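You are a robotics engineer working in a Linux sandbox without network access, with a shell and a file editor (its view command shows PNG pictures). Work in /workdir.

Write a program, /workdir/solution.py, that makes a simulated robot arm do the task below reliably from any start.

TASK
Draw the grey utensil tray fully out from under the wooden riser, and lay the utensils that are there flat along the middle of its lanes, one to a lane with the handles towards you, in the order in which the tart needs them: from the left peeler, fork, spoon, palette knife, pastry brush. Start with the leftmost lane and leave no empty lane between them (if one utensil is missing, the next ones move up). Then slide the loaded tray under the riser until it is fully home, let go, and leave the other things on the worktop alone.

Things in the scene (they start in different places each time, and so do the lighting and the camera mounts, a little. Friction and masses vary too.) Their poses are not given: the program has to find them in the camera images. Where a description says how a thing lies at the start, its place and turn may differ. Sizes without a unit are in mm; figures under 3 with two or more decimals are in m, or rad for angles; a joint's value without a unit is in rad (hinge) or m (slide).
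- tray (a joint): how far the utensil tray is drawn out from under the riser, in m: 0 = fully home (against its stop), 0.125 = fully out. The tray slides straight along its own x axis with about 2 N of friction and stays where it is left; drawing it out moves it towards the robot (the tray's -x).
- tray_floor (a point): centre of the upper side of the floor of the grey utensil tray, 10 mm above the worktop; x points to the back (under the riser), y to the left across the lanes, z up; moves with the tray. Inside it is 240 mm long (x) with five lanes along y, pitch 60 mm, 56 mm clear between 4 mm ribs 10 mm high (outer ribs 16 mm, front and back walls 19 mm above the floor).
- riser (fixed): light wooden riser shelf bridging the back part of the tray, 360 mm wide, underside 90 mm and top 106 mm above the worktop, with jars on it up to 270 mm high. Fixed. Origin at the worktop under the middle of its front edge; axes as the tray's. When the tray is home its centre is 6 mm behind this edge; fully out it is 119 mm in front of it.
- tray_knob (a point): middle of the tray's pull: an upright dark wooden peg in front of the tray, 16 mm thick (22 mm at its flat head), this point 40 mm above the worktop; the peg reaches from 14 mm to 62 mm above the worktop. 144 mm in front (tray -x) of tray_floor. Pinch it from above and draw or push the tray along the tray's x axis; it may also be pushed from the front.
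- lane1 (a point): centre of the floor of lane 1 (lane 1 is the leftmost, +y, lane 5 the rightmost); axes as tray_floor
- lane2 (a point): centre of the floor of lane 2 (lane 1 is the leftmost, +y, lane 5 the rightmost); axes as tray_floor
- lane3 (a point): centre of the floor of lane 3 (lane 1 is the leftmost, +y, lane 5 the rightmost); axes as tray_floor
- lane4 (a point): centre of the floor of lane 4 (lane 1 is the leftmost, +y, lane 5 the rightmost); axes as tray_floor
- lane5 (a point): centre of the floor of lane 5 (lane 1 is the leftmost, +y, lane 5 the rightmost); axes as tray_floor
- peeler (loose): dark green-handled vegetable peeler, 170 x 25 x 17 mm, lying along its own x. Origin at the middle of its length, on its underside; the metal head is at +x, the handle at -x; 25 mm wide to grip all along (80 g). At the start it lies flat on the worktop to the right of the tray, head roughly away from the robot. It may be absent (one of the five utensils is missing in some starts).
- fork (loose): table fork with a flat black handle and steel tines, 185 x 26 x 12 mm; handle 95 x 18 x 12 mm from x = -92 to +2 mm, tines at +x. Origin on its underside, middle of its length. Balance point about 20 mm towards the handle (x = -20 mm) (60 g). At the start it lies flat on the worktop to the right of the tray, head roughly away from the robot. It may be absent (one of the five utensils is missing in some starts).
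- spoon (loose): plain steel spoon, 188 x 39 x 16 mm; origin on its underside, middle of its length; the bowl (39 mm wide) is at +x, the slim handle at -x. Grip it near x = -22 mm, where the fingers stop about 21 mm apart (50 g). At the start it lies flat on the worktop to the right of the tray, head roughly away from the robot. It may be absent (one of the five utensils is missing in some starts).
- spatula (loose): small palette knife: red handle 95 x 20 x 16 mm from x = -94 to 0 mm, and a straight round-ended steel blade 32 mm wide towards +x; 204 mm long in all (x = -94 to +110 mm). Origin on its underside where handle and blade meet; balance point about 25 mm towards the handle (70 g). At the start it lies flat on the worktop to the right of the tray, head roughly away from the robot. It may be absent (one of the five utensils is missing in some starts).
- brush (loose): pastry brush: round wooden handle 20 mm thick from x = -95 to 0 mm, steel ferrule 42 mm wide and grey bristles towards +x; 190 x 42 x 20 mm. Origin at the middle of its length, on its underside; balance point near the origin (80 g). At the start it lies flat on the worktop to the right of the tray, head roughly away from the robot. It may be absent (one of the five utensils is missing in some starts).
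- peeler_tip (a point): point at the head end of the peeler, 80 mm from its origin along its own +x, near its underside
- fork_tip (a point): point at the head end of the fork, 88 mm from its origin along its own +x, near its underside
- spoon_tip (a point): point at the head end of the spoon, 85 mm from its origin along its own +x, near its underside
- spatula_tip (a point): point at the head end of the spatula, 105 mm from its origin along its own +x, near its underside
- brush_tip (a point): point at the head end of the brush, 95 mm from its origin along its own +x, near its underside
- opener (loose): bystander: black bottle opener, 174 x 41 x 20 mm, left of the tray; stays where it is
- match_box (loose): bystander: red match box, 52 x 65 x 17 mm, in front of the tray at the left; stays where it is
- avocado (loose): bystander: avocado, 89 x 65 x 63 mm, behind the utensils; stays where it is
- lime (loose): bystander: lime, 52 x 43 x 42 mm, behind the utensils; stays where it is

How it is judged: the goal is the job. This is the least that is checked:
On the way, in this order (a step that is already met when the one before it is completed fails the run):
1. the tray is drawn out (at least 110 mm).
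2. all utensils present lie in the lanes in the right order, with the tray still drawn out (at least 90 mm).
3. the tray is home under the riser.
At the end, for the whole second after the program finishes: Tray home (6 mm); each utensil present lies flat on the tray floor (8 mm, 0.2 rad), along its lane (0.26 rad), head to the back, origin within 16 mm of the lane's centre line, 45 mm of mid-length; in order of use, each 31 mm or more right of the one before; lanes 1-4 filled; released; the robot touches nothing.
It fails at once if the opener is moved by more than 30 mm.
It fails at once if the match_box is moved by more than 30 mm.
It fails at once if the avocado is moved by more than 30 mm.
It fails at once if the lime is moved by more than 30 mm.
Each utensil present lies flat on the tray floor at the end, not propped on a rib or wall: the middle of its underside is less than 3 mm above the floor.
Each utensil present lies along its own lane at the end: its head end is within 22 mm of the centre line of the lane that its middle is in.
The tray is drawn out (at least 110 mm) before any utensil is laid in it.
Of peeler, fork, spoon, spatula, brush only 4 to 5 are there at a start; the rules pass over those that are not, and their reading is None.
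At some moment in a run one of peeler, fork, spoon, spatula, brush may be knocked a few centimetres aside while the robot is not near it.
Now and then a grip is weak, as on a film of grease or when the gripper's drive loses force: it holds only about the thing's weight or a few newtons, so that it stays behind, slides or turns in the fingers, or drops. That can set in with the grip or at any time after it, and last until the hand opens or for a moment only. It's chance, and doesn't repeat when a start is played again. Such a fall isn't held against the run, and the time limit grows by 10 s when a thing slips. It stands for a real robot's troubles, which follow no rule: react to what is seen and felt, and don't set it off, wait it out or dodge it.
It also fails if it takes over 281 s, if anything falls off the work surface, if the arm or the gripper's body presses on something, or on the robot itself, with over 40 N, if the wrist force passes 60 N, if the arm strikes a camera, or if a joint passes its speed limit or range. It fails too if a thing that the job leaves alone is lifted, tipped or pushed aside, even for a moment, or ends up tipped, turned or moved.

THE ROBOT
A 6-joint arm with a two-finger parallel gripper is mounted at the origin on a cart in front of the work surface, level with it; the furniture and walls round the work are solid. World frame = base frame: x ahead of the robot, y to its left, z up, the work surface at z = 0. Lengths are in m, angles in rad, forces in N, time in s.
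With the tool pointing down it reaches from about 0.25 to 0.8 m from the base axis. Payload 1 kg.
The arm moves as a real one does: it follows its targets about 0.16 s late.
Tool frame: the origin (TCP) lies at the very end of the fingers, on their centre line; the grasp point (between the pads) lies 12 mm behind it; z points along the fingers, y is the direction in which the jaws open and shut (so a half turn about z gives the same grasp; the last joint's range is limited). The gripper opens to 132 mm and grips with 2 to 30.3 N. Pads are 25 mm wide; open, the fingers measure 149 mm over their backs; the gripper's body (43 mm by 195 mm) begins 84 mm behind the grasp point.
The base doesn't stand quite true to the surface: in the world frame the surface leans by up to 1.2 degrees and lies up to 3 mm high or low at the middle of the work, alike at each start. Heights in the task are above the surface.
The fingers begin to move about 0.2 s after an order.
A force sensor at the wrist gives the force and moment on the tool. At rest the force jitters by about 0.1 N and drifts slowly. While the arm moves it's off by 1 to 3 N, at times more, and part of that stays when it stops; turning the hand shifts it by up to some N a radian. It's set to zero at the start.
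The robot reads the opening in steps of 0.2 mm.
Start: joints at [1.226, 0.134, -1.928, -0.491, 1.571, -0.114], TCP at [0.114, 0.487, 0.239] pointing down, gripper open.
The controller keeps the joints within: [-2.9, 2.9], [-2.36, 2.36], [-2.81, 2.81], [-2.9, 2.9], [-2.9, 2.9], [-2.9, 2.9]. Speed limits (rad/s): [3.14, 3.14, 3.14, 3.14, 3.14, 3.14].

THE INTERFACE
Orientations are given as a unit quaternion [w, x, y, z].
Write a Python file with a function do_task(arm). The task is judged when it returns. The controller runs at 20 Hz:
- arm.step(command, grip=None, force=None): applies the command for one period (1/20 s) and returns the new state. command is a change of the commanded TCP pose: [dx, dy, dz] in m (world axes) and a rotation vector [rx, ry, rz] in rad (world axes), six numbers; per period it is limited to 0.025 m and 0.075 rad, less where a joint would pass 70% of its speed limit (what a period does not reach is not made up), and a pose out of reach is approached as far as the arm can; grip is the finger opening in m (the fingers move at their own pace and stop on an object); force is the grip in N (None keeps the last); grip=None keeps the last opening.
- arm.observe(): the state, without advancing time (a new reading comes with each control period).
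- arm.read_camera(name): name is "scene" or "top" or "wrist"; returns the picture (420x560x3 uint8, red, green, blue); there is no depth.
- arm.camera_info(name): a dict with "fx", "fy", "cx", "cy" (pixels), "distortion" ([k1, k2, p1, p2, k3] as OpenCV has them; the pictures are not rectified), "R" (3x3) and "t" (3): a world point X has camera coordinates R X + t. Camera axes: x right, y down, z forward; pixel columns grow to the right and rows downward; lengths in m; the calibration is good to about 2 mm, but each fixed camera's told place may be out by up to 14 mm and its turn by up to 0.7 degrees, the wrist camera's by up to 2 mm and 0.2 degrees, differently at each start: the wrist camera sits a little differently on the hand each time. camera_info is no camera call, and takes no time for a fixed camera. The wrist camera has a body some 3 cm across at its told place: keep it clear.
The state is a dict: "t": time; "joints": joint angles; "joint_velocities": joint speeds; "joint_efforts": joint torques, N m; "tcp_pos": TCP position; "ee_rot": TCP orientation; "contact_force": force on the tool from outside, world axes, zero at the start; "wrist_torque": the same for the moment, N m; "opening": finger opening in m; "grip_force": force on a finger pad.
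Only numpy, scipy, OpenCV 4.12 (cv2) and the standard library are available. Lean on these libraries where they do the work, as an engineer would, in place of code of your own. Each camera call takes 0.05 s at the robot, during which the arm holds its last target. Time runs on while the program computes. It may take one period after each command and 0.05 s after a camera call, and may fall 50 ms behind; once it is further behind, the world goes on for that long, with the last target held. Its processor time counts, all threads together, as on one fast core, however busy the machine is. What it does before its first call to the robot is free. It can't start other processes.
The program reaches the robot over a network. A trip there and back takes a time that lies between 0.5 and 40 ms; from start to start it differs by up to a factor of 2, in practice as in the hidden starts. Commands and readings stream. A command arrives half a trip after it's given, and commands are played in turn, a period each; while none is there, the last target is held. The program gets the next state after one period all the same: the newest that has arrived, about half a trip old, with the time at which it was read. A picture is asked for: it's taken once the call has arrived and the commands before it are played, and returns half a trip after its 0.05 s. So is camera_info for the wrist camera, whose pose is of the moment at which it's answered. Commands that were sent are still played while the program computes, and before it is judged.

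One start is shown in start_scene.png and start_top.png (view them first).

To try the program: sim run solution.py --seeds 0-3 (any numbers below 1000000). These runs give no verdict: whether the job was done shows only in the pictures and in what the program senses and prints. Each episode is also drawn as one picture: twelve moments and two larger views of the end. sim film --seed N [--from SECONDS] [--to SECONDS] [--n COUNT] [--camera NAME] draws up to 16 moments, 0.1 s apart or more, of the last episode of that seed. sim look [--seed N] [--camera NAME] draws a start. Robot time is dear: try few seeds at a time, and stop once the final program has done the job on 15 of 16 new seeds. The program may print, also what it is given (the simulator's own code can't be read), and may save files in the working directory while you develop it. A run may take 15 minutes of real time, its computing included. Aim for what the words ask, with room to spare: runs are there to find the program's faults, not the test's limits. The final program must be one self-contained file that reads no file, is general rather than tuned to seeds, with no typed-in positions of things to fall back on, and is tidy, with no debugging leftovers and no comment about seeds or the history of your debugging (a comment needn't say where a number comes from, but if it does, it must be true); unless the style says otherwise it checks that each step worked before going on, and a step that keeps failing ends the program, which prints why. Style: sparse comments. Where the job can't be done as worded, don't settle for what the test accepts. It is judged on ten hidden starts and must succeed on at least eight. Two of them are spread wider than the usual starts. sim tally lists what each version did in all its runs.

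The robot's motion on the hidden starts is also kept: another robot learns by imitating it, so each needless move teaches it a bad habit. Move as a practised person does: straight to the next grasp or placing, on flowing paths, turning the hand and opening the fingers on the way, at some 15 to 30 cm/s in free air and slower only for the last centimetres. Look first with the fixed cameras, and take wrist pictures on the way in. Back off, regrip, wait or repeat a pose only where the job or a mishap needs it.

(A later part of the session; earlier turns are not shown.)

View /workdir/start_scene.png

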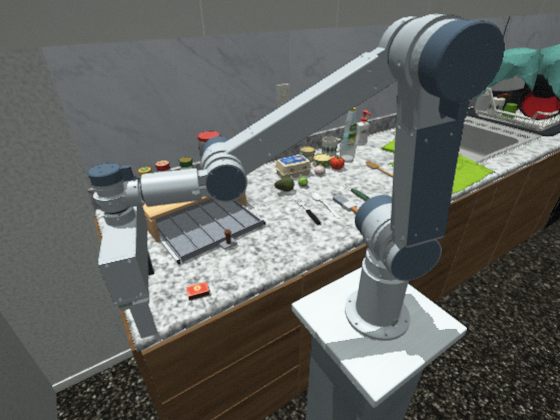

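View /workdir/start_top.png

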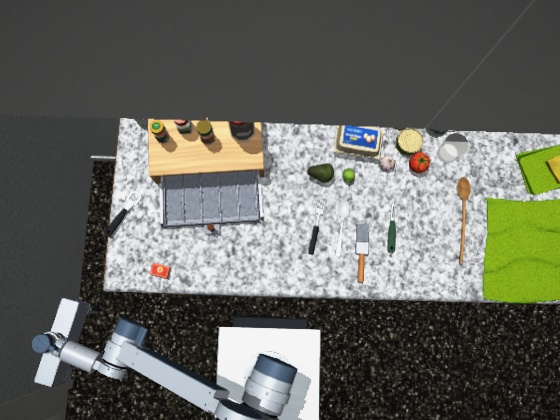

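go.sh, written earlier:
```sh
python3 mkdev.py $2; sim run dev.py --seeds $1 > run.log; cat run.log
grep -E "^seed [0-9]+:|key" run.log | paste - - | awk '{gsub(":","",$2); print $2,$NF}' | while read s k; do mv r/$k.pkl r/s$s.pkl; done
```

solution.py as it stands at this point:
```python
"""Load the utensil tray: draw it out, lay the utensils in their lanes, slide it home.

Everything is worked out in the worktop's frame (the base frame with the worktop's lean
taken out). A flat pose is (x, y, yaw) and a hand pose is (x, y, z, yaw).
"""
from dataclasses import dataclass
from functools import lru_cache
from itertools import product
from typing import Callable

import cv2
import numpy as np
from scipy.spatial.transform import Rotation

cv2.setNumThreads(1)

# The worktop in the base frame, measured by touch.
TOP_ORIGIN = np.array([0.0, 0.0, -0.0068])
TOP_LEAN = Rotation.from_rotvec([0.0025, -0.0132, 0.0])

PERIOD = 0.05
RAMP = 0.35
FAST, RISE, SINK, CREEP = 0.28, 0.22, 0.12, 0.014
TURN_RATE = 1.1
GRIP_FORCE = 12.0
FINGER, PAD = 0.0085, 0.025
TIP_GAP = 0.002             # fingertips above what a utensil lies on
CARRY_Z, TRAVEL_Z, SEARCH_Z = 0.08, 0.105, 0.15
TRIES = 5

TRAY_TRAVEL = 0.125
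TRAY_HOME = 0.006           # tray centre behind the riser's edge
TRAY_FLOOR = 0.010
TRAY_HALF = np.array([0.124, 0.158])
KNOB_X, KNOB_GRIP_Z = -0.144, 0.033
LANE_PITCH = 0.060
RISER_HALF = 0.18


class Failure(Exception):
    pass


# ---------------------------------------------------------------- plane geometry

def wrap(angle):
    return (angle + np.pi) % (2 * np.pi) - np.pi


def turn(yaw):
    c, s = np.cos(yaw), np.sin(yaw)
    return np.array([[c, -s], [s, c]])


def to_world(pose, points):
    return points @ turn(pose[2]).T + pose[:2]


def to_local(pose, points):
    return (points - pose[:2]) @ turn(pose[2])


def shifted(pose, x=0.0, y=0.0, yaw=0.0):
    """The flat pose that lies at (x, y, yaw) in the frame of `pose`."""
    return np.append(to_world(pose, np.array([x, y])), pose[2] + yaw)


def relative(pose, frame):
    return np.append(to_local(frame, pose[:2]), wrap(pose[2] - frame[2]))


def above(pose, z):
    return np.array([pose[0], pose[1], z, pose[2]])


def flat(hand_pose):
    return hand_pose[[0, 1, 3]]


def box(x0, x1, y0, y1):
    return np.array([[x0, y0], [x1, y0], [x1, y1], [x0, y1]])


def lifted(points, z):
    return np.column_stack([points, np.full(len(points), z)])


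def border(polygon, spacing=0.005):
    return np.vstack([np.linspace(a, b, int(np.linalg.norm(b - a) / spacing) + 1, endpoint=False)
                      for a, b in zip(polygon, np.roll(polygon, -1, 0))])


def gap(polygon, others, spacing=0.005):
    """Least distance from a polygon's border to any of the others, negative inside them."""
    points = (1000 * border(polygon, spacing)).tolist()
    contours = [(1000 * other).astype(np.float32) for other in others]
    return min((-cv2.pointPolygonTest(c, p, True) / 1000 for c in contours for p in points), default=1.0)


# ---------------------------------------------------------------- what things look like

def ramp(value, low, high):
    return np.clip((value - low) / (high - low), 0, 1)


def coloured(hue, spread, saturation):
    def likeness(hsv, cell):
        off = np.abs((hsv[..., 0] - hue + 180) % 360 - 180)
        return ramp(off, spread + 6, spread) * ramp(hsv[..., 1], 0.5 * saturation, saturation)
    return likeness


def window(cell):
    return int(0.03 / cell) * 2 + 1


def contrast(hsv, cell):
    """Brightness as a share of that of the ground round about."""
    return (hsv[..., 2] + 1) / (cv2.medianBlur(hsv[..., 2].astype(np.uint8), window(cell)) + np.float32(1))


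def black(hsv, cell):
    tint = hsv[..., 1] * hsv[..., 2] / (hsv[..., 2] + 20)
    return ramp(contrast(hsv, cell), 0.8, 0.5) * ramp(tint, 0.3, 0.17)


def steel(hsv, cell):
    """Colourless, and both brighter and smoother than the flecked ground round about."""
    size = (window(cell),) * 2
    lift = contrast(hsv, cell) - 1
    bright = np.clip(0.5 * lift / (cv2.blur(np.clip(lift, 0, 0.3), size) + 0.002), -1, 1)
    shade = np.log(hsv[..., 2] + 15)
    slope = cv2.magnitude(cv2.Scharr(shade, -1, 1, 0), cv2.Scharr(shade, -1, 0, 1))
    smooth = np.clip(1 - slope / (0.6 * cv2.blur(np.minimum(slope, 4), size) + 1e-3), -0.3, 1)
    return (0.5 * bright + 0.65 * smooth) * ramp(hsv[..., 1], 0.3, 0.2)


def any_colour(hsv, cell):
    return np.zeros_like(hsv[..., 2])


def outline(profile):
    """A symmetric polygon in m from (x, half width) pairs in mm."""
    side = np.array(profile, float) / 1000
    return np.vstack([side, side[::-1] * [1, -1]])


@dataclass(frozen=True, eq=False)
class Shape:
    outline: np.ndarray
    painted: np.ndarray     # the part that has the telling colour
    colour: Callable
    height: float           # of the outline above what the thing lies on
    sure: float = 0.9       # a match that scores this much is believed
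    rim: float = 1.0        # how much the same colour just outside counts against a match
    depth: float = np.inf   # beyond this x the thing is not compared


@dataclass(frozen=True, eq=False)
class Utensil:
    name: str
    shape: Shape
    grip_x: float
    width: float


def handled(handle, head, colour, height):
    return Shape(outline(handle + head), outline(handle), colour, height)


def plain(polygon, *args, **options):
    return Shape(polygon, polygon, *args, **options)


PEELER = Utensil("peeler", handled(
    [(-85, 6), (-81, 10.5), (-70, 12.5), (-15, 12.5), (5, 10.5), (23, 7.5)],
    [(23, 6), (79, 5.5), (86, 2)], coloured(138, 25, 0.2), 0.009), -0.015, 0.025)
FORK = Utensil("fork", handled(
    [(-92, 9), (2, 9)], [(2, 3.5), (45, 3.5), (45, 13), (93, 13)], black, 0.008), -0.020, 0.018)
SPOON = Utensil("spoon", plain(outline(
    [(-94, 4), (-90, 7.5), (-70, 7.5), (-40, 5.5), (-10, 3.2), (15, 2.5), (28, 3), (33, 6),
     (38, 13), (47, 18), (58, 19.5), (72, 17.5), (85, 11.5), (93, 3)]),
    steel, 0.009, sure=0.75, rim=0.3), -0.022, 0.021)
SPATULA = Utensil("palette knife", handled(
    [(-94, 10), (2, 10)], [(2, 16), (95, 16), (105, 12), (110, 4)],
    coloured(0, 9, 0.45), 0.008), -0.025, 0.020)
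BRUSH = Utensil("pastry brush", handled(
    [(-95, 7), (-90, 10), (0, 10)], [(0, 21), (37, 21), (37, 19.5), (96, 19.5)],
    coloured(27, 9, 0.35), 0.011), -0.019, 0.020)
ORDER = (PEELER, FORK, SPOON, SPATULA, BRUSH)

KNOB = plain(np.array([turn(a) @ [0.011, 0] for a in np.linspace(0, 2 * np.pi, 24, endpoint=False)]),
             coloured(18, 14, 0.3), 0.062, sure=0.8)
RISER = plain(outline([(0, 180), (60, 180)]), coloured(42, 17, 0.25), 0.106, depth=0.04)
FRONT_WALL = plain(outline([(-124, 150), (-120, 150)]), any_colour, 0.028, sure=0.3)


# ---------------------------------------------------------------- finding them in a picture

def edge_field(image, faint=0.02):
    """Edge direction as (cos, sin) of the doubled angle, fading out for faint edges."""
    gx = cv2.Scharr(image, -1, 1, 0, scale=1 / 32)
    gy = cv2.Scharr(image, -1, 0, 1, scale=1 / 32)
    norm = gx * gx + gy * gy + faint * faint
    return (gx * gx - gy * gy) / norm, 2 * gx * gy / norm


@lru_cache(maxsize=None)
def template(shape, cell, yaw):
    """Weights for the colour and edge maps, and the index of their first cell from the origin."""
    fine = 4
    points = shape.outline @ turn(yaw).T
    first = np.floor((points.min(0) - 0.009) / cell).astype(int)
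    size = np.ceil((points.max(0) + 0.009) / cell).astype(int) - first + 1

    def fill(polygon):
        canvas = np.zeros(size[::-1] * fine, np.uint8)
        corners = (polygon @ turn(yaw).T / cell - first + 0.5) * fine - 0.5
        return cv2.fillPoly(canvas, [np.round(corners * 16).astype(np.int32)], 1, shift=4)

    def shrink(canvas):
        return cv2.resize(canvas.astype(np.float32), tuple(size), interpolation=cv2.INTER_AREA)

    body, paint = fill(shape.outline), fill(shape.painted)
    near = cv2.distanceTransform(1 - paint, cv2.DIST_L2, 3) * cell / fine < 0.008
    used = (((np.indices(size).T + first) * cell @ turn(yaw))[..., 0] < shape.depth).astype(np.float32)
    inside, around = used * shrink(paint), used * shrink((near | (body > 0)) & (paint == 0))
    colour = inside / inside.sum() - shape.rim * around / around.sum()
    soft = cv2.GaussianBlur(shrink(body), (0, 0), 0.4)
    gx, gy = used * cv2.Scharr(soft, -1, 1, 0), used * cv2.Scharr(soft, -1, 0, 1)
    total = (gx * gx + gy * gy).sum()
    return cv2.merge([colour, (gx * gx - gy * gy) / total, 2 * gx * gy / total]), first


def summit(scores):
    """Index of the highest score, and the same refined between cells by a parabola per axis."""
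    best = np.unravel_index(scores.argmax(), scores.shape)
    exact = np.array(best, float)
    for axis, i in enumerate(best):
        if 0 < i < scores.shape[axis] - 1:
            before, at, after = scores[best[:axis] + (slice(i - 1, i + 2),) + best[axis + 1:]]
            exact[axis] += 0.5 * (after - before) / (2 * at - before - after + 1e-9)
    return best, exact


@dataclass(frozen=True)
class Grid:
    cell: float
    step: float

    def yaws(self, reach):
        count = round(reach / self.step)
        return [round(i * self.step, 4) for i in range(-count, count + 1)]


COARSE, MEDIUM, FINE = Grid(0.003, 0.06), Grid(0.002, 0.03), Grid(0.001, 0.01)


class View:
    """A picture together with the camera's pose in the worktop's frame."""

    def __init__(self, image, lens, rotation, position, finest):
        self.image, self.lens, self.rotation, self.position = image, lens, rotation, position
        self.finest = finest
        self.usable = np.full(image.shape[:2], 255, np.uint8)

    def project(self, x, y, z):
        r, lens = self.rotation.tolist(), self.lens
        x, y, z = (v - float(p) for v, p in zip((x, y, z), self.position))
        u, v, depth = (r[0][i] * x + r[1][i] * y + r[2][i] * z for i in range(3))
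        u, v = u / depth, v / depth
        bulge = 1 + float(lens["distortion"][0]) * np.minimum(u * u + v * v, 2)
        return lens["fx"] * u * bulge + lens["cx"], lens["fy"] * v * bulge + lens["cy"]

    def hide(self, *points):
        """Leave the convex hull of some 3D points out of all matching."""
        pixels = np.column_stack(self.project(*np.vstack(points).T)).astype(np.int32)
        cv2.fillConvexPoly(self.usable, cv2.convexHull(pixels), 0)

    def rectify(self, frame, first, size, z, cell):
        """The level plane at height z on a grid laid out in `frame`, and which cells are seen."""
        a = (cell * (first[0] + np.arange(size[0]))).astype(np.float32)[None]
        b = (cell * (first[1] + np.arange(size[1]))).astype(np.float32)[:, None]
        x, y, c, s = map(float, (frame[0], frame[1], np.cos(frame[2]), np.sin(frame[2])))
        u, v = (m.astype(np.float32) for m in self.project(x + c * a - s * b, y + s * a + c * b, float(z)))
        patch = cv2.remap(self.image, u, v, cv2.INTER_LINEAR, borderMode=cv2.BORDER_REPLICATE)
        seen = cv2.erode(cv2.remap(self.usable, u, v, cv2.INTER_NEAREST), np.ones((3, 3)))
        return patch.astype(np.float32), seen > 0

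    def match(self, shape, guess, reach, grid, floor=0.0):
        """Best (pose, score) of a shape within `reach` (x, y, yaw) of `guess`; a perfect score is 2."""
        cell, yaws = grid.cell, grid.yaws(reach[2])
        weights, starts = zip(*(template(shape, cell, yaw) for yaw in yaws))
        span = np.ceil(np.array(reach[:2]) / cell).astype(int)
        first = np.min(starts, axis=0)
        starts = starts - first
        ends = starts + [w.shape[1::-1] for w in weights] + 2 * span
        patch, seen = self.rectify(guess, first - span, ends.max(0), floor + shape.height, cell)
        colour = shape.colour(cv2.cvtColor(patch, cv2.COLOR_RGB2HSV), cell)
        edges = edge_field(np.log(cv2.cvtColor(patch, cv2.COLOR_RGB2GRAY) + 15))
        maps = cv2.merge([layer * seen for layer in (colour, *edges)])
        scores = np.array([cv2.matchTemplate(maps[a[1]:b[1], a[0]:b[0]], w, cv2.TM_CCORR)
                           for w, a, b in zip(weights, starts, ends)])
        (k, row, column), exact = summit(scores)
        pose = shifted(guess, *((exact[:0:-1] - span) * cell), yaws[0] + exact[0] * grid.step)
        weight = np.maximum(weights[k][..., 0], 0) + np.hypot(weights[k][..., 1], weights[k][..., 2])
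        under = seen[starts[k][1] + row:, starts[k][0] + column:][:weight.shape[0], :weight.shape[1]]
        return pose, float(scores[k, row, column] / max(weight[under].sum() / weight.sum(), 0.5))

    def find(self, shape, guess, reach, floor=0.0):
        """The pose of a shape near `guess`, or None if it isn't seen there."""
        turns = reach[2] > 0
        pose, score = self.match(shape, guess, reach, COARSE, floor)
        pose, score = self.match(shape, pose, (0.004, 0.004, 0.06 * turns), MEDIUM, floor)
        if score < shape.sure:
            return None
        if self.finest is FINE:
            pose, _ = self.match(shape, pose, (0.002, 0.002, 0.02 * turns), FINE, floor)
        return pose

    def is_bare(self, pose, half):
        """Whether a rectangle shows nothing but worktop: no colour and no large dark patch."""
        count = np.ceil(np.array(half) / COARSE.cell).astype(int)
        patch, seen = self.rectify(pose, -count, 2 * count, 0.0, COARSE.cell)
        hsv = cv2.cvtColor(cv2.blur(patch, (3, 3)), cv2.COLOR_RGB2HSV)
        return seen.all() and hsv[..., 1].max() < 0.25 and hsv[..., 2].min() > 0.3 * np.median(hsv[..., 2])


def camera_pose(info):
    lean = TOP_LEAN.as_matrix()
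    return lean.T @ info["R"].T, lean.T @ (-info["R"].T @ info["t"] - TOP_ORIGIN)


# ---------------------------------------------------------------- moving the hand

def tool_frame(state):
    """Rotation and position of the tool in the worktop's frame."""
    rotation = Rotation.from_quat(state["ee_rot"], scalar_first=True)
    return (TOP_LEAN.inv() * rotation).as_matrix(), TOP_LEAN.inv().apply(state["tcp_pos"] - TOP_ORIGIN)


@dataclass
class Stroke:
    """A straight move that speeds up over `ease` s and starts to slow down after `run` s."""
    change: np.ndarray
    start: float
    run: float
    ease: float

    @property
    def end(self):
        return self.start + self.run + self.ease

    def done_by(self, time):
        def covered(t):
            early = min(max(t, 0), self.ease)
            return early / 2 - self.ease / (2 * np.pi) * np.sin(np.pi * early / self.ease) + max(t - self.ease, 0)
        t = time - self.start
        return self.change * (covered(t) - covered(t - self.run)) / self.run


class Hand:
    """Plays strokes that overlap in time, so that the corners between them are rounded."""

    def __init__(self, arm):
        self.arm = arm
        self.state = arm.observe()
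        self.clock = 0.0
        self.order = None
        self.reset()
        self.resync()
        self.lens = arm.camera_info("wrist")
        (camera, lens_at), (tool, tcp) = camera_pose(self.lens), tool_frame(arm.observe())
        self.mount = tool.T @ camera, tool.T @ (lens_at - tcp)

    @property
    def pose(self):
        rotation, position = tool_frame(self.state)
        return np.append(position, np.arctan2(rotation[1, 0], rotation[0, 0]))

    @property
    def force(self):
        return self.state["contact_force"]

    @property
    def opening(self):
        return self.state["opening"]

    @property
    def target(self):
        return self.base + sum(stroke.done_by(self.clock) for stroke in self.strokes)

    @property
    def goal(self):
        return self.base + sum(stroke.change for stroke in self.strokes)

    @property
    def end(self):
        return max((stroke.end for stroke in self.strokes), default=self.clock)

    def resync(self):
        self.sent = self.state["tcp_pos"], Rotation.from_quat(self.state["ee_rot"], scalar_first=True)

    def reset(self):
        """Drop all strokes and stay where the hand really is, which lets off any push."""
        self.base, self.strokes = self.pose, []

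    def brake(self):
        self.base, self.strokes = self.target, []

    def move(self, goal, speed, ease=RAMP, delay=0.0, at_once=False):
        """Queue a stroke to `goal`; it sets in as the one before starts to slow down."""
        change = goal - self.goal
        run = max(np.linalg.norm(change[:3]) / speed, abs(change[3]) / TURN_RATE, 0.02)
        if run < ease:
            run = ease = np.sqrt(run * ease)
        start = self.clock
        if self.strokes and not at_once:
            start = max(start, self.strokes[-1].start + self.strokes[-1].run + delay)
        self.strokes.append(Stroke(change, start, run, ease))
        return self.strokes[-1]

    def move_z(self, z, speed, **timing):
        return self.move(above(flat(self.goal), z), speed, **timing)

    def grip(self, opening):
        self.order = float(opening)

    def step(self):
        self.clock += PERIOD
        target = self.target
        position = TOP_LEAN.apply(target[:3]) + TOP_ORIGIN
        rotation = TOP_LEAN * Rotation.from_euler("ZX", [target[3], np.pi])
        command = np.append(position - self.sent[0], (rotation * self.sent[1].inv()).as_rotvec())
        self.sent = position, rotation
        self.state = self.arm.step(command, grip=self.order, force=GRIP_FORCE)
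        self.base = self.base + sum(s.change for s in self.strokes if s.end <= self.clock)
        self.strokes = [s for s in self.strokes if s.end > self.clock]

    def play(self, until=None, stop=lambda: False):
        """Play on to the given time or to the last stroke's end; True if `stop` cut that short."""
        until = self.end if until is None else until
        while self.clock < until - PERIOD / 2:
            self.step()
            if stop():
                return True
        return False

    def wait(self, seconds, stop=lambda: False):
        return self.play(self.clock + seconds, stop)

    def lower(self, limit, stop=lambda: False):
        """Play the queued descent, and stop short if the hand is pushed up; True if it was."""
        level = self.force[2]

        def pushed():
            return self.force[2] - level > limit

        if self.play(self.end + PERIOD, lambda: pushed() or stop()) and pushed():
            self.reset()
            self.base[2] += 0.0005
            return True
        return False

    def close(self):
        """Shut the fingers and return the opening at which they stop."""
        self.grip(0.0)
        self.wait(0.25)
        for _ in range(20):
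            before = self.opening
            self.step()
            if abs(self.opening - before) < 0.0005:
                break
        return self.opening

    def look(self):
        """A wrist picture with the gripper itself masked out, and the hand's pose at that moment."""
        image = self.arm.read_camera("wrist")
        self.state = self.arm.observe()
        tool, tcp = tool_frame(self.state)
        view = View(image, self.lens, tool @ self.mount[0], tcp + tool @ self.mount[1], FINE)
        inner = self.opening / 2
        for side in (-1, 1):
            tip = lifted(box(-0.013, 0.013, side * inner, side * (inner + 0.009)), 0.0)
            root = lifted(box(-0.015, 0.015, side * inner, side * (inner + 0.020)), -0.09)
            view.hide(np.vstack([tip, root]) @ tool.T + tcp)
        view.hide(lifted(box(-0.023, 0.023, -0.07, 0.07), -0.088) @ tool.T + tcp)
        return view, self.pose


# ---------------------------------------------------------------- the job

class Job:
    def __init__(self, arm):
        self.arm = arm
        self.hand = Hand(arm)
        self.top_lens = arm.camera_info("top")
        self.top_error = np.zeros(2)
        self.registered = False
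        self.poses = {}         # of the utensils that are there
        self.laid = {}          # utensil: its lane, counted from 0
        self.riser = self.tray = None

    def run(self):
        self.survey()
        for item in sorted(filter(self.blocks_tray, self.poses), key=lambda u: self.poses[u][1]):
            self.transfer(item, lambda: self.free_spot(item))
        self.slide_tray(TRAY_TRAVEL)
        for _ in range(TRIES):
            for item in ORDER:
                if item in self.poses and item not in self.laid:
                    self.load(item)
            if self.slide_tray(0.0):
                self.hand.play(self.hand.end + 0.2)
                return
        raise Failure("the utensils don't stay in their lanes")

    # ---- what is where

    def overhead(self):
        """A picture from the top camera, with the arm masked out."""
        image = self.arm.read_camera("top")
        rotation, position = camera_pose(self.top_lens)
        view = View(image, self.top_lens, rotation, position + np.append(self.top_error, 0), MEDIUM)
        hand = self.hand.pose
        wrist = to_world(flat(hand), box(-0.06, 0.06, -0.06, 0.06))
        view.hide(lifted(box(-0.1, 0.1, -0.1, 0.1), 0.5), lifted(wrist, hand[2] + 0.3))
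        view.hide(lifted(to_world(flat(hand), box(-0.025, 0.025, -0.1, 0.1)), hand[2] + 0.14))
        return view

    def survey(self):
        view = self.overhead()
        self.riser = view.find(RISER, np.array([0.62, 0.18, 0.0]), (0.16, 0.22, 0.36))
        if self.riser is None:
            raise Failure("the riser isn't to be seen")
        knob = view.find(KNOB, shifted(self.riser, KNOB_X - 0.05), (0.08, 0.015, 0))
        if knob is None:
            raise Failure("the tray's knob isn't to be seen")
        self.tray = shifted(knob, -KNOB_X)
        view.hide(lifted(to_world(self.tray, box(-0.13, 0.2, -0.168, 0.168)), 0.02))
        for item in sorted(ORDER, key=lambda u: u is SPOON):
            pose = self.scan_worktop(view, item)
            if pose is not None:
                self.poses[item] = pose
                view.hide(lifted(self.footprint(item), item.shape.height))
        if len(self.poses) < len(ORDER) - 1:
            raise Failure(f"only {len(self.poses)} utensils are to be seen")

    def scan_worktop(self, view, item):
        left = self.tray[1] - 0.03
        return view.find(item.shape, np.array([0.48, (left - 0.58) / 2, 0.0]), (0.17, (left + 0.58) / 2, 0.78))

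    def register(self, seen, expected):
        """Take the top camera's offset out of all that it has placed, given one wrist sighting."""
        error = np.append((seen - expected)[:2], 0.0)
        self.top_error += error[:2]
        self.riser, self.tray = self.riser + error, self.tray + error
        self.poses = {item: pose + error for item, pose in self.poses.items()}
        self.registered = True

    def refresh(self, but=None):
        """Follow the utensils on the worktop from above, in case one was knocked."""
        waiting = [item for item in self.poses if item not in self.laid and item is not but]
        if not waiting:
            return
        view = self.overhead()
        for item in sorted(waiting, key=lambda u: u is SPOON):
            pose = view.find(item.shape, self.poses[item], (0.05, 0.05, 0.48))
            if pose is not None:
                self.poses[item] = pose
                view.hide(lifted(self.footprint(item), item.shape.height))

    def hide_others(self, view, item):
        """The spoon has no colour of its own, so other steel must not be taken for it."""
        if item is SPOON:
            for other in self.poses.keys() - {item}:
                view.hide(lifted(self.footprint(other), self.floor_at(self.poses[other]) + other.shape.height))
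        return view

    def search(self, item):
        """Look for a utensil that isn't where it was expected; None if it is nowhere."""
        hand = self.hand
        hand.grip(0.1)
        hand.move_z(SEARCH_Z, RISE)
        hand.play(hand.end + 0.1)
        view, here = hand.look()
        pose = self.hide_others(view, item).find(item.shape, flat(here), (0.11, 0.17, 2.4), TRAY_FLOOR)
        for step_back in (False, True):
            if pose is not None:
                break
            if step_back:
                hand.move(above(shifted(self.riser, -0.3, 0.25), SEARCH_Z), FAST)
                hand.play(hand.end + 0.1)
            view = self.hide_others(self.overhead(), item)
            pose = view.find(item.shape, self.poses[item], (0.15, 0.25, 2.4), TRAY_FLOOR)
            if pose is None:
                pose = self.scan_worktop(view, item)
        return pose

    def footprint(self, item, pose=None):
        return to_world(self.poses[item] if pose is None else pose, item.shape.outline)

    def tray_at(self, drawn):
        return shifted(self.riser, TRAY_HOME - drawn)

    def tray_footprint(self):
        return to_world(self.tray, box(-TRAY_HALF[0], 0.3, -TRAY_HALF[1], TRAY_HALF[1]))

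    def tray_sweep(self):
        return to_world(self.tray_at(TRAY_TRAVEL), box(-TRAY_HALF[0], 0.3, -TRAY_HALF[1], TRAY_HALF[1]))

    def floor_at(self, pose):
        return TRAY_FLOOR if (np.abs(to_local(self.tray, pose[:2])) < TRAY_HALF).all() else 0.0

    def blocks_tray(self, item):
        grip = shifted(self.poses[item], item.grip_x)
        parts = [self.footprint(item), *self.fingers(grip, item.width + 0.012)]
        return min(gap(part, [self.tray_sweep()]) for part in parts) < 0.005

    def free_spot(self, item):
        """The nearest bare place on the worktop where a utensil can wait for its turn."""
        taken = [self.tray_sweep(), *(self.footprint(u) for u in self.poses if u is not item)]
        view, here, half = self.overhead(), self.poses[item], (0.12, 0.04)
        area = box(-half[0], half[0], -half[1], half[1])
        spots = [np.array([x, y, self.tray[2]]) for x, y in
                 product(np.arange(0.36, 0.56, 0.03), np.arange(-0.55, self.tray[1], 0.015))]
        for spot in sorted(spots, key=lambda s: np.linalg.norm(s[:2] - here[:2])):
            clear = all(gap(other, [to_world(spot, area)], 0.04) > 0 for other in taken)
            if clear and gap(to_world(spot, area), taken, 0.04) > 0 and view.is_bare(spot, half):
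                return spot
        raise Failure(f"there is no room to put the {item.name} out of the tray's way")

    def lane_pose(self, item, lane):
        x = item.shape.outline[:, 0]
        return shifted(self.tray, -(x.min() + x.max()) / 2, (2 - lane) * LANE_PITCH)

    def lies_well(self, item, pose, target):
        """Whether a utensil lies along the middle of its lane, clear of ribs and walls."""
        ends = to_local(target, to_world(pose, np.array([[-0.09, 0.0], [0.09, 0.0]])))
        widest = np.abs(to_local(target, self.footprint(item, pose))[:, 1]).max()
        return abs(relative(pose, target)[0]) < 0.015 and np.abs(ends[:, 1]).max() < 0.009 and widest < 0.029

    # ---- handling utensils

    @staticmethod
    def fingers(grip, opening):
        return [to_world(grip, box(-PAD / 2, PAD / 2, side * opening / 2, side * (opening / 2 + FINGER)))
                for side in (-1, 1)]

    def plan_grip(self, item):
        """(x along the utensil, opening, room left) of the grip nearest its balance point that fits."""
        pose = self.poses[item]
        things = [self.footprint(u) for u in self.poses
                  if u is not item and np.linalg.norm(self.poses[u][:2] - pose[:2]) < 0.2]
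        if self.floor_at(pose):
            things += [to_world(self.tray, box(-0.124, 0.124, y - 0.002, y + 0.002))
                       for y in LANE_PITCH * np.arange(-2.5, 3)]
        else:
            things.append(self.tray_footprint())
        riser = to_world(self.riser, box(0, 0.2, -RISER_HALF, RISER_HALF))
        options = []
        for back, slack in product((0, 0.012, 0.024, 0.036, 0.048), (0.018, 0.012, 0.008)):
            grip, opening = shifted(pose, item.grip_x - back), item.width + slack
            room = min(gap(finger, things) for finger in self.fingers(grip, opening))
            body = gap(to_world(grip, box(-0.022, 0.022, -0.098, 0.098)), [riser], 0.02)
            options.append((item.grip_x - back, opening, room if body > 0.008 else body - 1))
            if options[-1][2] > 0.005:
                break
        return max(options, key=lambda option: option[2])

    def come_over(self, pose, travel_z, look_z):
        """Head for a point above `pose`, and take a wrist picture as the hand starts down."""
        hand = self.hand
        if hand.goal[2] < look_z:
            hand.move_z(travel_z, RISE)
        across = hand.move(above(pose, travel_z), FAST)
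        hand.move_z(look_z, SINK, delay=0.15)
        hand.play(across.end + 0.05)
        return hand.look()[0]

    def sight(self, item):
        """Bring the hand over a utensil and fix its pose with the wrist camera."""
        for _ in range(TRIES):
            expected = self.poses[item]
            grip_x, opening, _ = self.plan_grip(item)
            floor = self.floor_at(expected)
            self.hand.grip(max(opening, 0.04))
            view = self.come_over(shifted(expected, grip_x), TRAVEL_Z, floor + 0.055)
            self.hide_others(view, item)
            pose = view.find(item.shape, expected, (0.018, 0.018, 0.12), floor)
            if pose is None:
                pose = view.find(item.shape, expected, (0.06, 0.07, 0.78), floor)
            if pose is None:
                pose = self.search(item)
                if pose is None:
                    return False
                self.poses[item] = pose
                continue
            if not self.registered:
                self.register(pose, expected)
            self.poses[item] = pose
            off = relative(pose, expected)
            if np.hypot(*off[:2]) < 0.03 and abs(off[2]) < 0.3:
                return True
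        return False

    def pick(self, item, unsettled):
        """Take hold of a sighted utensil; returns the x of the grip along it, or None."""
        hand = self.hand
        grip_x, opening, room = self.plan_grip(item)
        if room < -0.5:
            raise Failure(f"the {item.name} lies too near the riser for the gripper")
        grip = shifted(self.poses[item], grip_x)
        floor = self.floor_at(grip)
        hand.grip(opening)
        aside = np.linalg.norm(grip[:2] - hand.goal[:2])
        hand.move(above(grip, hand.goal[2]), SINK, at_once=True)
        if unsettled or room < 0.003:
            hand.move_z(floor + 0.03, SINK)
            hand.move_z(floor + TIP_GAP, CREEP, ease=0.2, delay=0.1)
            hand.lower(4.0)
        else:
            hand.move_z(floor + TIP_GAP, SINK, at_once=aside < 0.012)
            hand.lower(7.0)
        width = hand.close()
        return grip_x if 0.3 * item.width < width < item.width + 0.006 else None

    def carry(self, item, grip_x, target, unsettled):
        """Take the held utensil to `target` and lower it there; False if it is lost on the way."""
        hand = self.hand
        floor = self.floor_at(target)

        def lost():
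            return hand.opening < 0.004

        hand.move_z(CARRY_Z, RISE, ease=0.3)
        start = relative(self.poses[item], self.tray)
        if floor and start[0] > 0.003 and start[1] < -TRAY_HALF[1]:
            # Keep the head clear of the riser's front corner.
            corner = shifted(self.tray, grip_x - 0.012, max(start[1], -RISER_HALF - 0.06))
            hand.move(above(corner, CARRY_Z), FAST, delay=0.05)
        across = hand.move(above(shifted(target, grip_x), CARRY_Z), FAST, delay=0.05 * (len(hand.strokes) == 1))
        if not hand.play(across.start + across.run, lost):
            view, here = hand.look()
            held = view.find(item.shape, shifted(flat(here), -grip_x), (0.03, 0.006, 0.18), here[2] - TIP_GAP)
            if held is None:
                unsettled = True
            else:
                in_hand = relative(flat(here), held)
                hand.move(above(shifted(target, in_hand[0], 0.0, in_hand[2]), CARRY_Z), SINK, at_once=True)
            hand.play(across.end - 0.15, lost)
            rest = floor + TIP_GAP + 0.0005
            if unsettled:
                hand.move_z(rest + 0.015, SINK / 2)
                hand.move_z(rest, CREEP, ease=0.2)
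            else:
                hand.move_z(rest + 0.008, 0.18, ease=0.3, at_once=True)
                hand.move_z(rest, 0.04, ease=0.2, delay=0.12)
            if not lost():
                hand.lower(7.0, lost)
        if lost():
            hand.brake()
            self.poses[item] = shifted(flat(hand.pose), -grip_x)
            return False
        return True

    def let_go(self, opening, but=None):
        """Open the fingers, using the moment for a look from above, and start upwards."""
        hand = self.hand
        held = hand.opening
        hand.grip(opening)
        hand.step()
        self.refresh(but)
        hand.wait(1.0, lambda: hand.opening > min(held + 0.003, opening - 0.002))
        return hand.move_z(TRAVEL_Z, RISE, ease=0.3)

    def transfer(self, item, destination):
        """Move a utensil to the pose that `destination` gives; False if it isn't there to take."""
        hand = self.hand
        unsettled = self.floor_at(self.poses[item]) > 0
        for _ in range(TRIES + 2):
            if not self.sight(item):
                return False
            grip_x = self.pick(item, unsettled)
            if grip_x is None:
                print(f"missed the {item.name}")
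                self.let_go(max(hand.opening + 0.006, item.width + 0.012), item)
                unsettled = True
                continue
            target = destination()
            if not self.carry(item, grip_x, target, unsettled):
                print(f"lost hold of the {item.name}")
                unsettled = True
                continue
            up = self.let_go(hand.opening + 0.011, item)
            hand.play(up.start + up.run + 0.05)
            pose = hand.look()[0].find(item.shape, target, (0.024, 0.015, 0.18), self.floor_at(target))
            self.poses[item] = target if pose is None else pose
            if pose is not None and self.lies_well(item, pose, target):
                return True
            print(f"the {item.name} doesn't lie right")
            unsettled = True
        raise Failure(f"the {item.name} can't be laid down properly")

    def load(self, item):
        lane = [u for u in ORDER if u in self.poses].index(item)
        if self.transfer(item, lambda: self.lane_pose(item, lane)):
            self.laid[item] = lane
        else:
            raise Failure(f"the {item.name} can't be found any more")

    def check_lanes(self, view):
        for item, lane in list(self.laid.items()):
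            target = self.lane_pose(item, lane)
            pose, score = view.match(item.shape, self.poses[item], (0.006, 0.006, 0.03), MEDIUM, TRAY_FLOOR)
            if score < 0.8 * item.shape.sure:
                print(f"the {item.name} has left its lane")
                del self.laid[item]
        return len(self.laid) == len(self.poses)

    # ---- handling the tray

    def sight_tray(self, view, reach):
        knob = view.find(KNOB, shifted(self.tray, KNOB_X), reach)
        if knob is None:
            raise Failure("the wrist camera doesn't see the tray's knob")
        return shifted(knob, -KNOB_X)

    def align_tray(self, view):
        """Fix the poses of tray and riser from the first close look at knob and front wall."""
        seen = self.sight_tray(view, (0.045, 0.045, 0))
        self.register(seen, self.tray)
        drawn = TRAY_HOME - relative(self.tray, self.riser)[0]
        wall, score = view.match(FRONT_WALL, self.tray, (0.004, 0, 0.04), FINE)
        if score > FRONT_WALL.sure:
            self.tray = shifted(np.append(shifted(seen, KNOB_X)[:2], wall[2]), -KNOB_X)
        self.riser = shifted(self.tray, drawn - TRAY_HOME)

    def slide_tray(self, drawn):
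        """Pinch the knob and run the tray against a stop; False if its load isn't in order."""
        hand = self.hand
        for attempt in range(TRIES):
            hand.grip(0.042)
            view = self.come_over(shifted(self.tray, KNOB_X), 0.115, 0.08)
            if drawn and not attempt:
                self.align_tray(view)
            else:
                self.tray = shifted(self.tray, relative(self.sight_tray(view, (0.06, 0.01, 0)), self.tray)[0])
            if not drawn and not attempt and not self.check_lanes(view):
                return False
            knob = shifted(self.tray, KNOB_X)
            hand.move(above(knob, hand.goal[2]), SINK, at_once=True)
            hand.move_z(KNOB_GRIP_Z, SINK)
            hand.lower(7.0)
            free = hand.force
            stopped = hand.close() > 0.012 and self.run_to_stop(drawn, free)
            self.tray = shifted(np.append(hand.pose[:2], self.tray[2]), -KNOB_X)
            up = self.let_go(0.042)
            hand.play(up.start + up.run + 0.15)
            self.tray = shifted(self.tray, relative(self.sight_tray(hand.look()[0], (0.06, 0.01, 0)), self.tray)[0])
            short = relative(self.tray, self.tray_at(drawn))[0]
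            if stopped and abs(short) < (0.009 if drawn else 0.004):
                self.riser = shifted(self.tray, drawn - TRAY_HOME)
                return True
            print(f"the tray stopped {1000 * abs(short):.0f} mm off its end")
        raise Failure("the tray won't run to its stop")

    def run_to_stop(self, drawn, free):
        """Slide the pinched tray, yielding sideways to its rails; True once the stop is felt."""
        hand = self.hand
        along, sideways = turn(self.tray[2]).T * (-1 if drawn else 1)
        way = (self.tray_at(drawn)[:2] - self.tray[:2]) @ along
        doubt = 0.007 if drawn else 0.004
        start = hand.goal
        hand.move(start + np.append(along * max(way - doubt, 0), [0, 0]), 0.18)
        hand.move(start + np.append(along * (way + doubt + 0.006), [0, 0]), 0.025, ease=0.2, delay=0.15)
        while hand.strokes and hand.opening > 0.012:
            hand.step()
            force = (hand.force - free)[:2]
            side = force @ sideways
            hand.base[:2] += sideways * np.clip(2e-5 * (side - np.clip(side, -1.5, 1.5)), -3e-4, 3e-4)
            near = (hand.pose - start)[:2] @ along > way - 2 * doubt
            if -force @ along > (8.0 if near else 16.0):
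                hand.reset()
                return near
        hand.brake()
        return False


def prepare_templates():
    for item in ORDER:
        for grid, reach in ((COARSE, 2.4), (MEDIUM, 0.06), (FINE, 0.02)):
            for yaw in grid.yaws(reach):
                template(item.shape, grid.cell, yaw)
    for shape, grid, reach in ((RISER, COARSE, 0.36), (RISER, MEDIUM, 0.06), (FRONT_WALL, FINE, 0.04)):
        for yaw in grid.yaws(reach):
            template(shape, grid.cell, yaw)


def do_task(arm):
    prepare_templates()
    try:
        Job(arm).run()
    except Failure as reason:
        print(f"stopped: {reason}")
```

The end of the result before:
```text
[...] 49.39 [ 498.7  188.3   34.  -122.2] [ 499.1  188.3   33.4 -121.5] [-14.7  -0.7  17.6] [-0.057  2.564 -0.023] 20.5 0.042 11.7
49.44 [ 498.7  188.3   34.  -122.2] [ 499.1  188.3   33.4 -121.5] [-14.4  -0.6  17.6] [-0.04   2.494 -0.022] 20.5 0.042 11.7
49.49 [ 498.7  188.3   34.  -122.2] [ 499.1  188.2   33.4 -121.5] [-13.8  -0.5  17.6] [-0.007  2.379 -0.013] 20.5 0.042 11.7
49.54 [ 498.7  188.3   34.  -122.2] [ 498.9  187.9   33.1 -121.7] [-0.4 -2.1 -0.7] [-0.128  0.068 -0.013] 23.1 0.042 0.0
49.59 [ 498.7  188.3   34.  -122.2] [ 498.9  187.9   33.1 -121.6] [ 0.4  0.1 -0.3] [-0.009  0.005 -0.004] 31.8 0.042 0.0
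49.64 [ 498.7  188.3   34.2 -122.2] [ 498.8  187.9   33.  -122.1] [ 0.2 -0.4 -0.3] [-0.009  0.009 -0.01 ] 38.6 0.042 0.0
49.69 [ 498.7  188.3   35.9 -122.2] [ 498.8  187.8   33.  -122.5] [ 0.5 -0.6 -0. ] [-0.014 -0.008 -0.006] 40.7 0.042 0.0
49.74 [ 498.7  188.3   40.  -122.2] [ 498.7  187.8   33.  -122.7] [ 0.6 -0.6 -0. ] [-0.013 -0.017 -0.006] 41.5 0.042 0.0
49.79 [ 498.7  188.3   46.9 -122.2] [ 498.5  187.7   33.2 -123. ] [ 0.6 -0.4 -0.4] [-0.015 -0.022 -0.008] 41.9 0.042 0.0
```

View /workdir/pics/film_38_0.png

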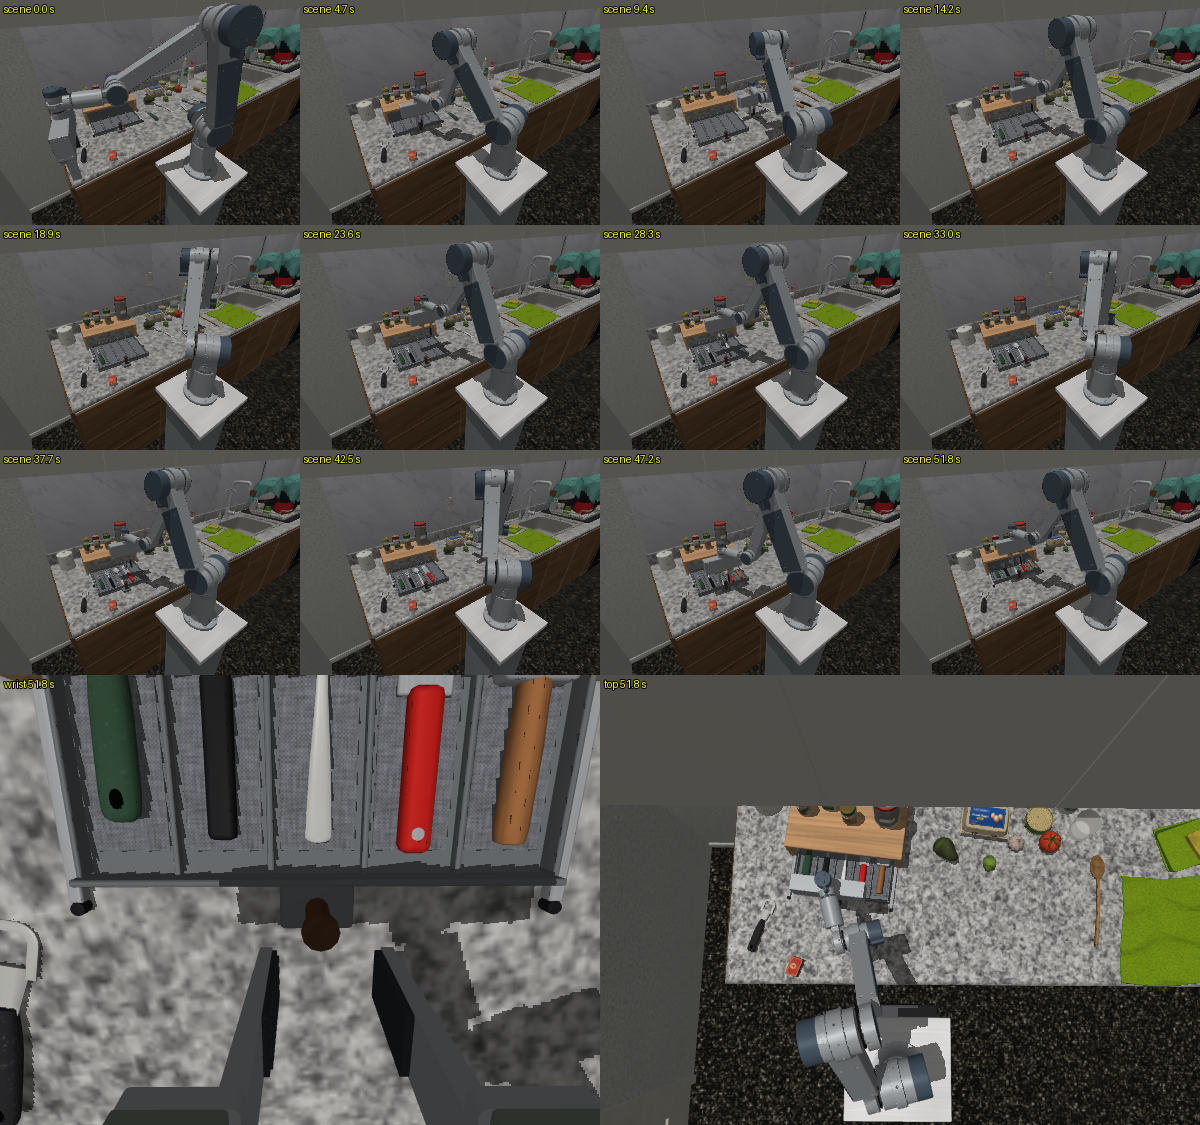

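```bash
cd /workdir; cp solution.py tim.py; cat >> tim.py <<'E'
def do_task(arm):
    prepare_templates()
    j=Job(arm);j.survey();h=j.hand;h.grip(.09)
    k=shifted(j.tray,KNOB_X)
    h.move(above(shifted(k,-.03,.1),.13),FAST);h.play(h.end+.3)
    rows=[]
    for sgn in (-1,1):
        m=h.move(above(shifted(k,-.03,.1*sgn),.13),.2)
        for tt in (.75,1.0):
            h.play(m.start+tt);s0=h.state;p0=h.pose
            v,p1=h.look();s1=h.state
            q=v.find(KNOB,k,(.05,.05,0))
            rows.append((q[1],(p1-p0)[1]/(s1['t']-s0['t']),s1['t']-s0['t']))
        h.play(h.end+.1)
    r=np.array(rows);print(r,np.polyfit(r[:,1],r[:,0],1))
E
sim run tim.py --seeds 1-3
```

```text
seed 1: ran (7.46 s, 0.88 s of it while the program computed)
  peaks (forces smoothed over 0.04 s; joint_speed as a share of its limit): {'wrist_N': 1.02, 'joint_speed': 0.18}
  printed:
    [[ 0.20326678 -0.19943524  0.0666    ]
     [ 0.20392938 -0.18926252  0.0667    ]
     [ 0.22364417  0.19852078  0.075     ]
     [ 0.22329084  0.19003123  0.0667    ]] [0.05113004 0.21353466]
seed 2: ran (7.63 s, 0.82 s of it while the program computed)
  peaks (forces smoothed over 0.04 s; joint_speed as a share of its limit): {'wrist_N': 1.01, 'joint_speed': 0.19}
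  printed:
    [[ 0.14013075 -0.19900227  0.0833    ]
     [ 0.14022833 -0.18599398  0.0833    ]
     [ 0.16144229  0.19845934  0.0834    ]
     [ 0.16153122  0.18716441  0.0833    ]] [0.05524457 0.15082448]
seed 3: ran (7.43 s, 0.91 s of it while the program computed)
  peaks (forces smoothed over 0.04 s; joint_speed as a share of its limit): {'wrist_N': 1.01, 'joint_speed': 0.18}
  printed:
    [[ 0.21401894 -0.19994888  0.0833    ]
     [ 0.21577731 -0.18883221  0.075     ]
     [ 0.23698066  0.19975284  0.0833    ]
     [ 0.23527396  0.18944686  0.075     ]] [0.05465629 0.225507  ]
seed 1 drawn, picture: /workdir/pics/film_41_1.png
seed 2 drawn, picture: /workdir/pics/film_41_2.png
seed 3 drawn, picture: /workdir/pics/film_41_3.png
3 run
```

```bash
cd /workdir; python3 - <<'E'
s=open('solution.py').read()
def rep(a,b):
    global s
    assert s.count(a)==1,(s.count(a),a)
    s=s.replace(a,b)
rep("PERIOD = 0.05\n","PERIOD = 0.05\nPICTURE_AGE = 0.053         # of a picture, against the state that comes with it\n")
rep('''        image = self.arm.read_camera("wrist")
        self.state = self.arm.observe()
        tool, tcp = tool_frame(self.state)
''','''        before = self.arm.observe()
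        image = self.arm.read_camera("wrist")
        self.state = self.arm.observe()
        share = min(PICTURE_AGE / max(self.state["t"] - before["t"], PERIOD), 1.0)
        tool, tcp = (share * a + (1 - share) * b for a, b in zip(tool_frame(before), tool_frame(self.state)))
''')
rep("        return view, self.pose\n","        return view, hand_pose(tool, tcp)\n")
rep('''        rotation, position = tool_frame(self.state)
        return np.append(position, np.arctan2(rotation[1, 0], rotation[0, 0]))
''','''        return hand_pose(*tool_frame(self.state))
''')
rep('''@dataclass
class Stroke''','''def hand_pose(rotation, position):
    return np.append(position, np.arctan2(rotation[1, 0], rotation[0, 0]))


@dataclass
class Stroke''')
rep('''def flat(hand_pose):
    return hand_pose[[0, 1, 3]]''','''def flat(pose):
    return pose[[0, 1, 3]]''')
rep("self.mount = tool.T @ camera, tool.T @ (lens_at - tcp)","self.lens_turn, self.lens_at = tool.T @ camera, tool.T @ (lens_at - tcp)")
rep("tool @ self.mount[0], tcp + tool @ self.mount[1]","tool @ self.lens_turn, tcp + tool @ self.lens_at")
rep("side * (inner + 0.020)), -0.09)","side * (inner + 0.013)), -0.09)")
rep("box(-0.023, 0.023, -0.07, 0.07), -0.088)","box(-0.021, 0.021, -0.07, 0.07), -0.094)")
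rep('''            self.tray = shifted(self.tray, relative(self.sight_tray(hand.look()[0], (0.06, 0.01, 0)), self.tray)[0])
''','''            seen = relative(self.sight_tray(hand.look()[0], (0.06, 0.01, 0)), self.tray)
            self.tray = shifted(self.tray, seen[0])
            if stopped:
                # The pinch is the truth sideways; what the camera saw otherwise is its mount's error.
                hand.lens_at[1] += np.clip(seen[1], -0.003, 0.003)
''')
rep('''        along, sideways = turn(self.tray[2]).T * (-1 if drawn else 1)
        way = (self.tray_at(drawn)[:2] - self.tray[:2]) @ along
''','''        along = np.append(turn(self.tray[2])[:, 0], 0) * (-1 if drawn else 1)
        way = (self.tray_at(drawn) - self.tray) @ along
''')
rep("np.append(along * max(way - doubt, 0), [0, 0])","np.append(along * max(way - doubt, 0), 0)")
rep("np.append(along * (way + doubt + 0.006), [0, 0])","np.append(along * (way + doubt + 0.009), 0)")
rep('''            force = (hand.force - free)[:2]
            side = force @ sideways
            hand.base[:2] += sideways * np.clip(2e-5 * (side - np.clip(side, -1.5, 1.5)), -3e-4, 3e-4)
            near = (hand.pose - start)[:2] @ along > way - 2 * doubt
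''','''            force = hand.force - free
            across = force - (force @ along) * along
            hand.base[:3] += np.clip(1.5e-5 * (across - np.clip(across, -1, 1)), -3e-4, 3e-4)
            near = (hand.pose - start)[:3] @ along > way - 2 * doubt
''')
rep("yielding sideways to its rails","yielding to its rails")
rep('''        else:
            raise Failure(f"the {item.name} can't be found any more")
''','''        elif item not in self.confirmed and len(self.poses) == len(ORDER):
            print(f"there is no {item.name} after all")
            del self.poses[item]
        else:
            raise Failure(f"the {item.name} can't be found any more")
''')
rep('''        self.laid = {} ''','''        self.confirmed = set()  # by the wrist camera
        self.laid = {} ''')
rep('''            self.poses[item] = pose
            off = relative''','''            self.poses[item] = pose
            self.confirmed.add(item)
            off = relative''')
open('solution.py','w').write(s)
E
bash go.sh 12; bash go.sh 15-16; bash go.sh 24
```

```text
seed 12: ran (64.94 s, 0.98 s of it while the program computed)
  peaks (forces smoothed over 0.04 s; joint_speed as a share of its limit): {'wrist_N': 25.03, 'joint_speed': 0.27}
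  printed:
    key 69725
seed 12 drawn, picture: /workdir/pics/film_42_12.png
1 run
seed 15: ran (52.53 s, 2.03 s of it while the program computed)
  peaks (forces smoothed over 0.04 s; joint_speed as a share of its limit): {'wrist_N': 24.83, 'joint_speed': 0.31}
  printed:
    there is no spoon after all
    key 35769
seed 16: ran (54.74 s, 0.86 s of it while the program computed)
  peaks (forces smoothed over 0.04 s; joint_speed as a share of its limit): {'wrist_N': 22.76, 'joint_speed': 0.28}
  printed:
    lost hold of the palette knife
    key 01658
seed 15 drawn, picture: /workdir/pics/film_44_15.png
seed 16 drawn, picture: /workdir/pics/film_44_16.png
2 run
seed 24: ran (51.98 s, 1.02 s of it while the program computed)
  peaks (forces smoothed over 0.04 s; joint_speed as a share of its limit): {'wrist_N': 22.41, 'joint_speed': 0.28}
  printed:
    missed the spoon
    missed the spoon
    missed the spoon
    missed the spoon
    missed the spoon
    missed the spoon
    missed the spoon
    stopped: the spoon can't be laid down properly
    key 25434
seed 24 drawn, picture: /workdir/pics/film_45_24.png
1 run
```

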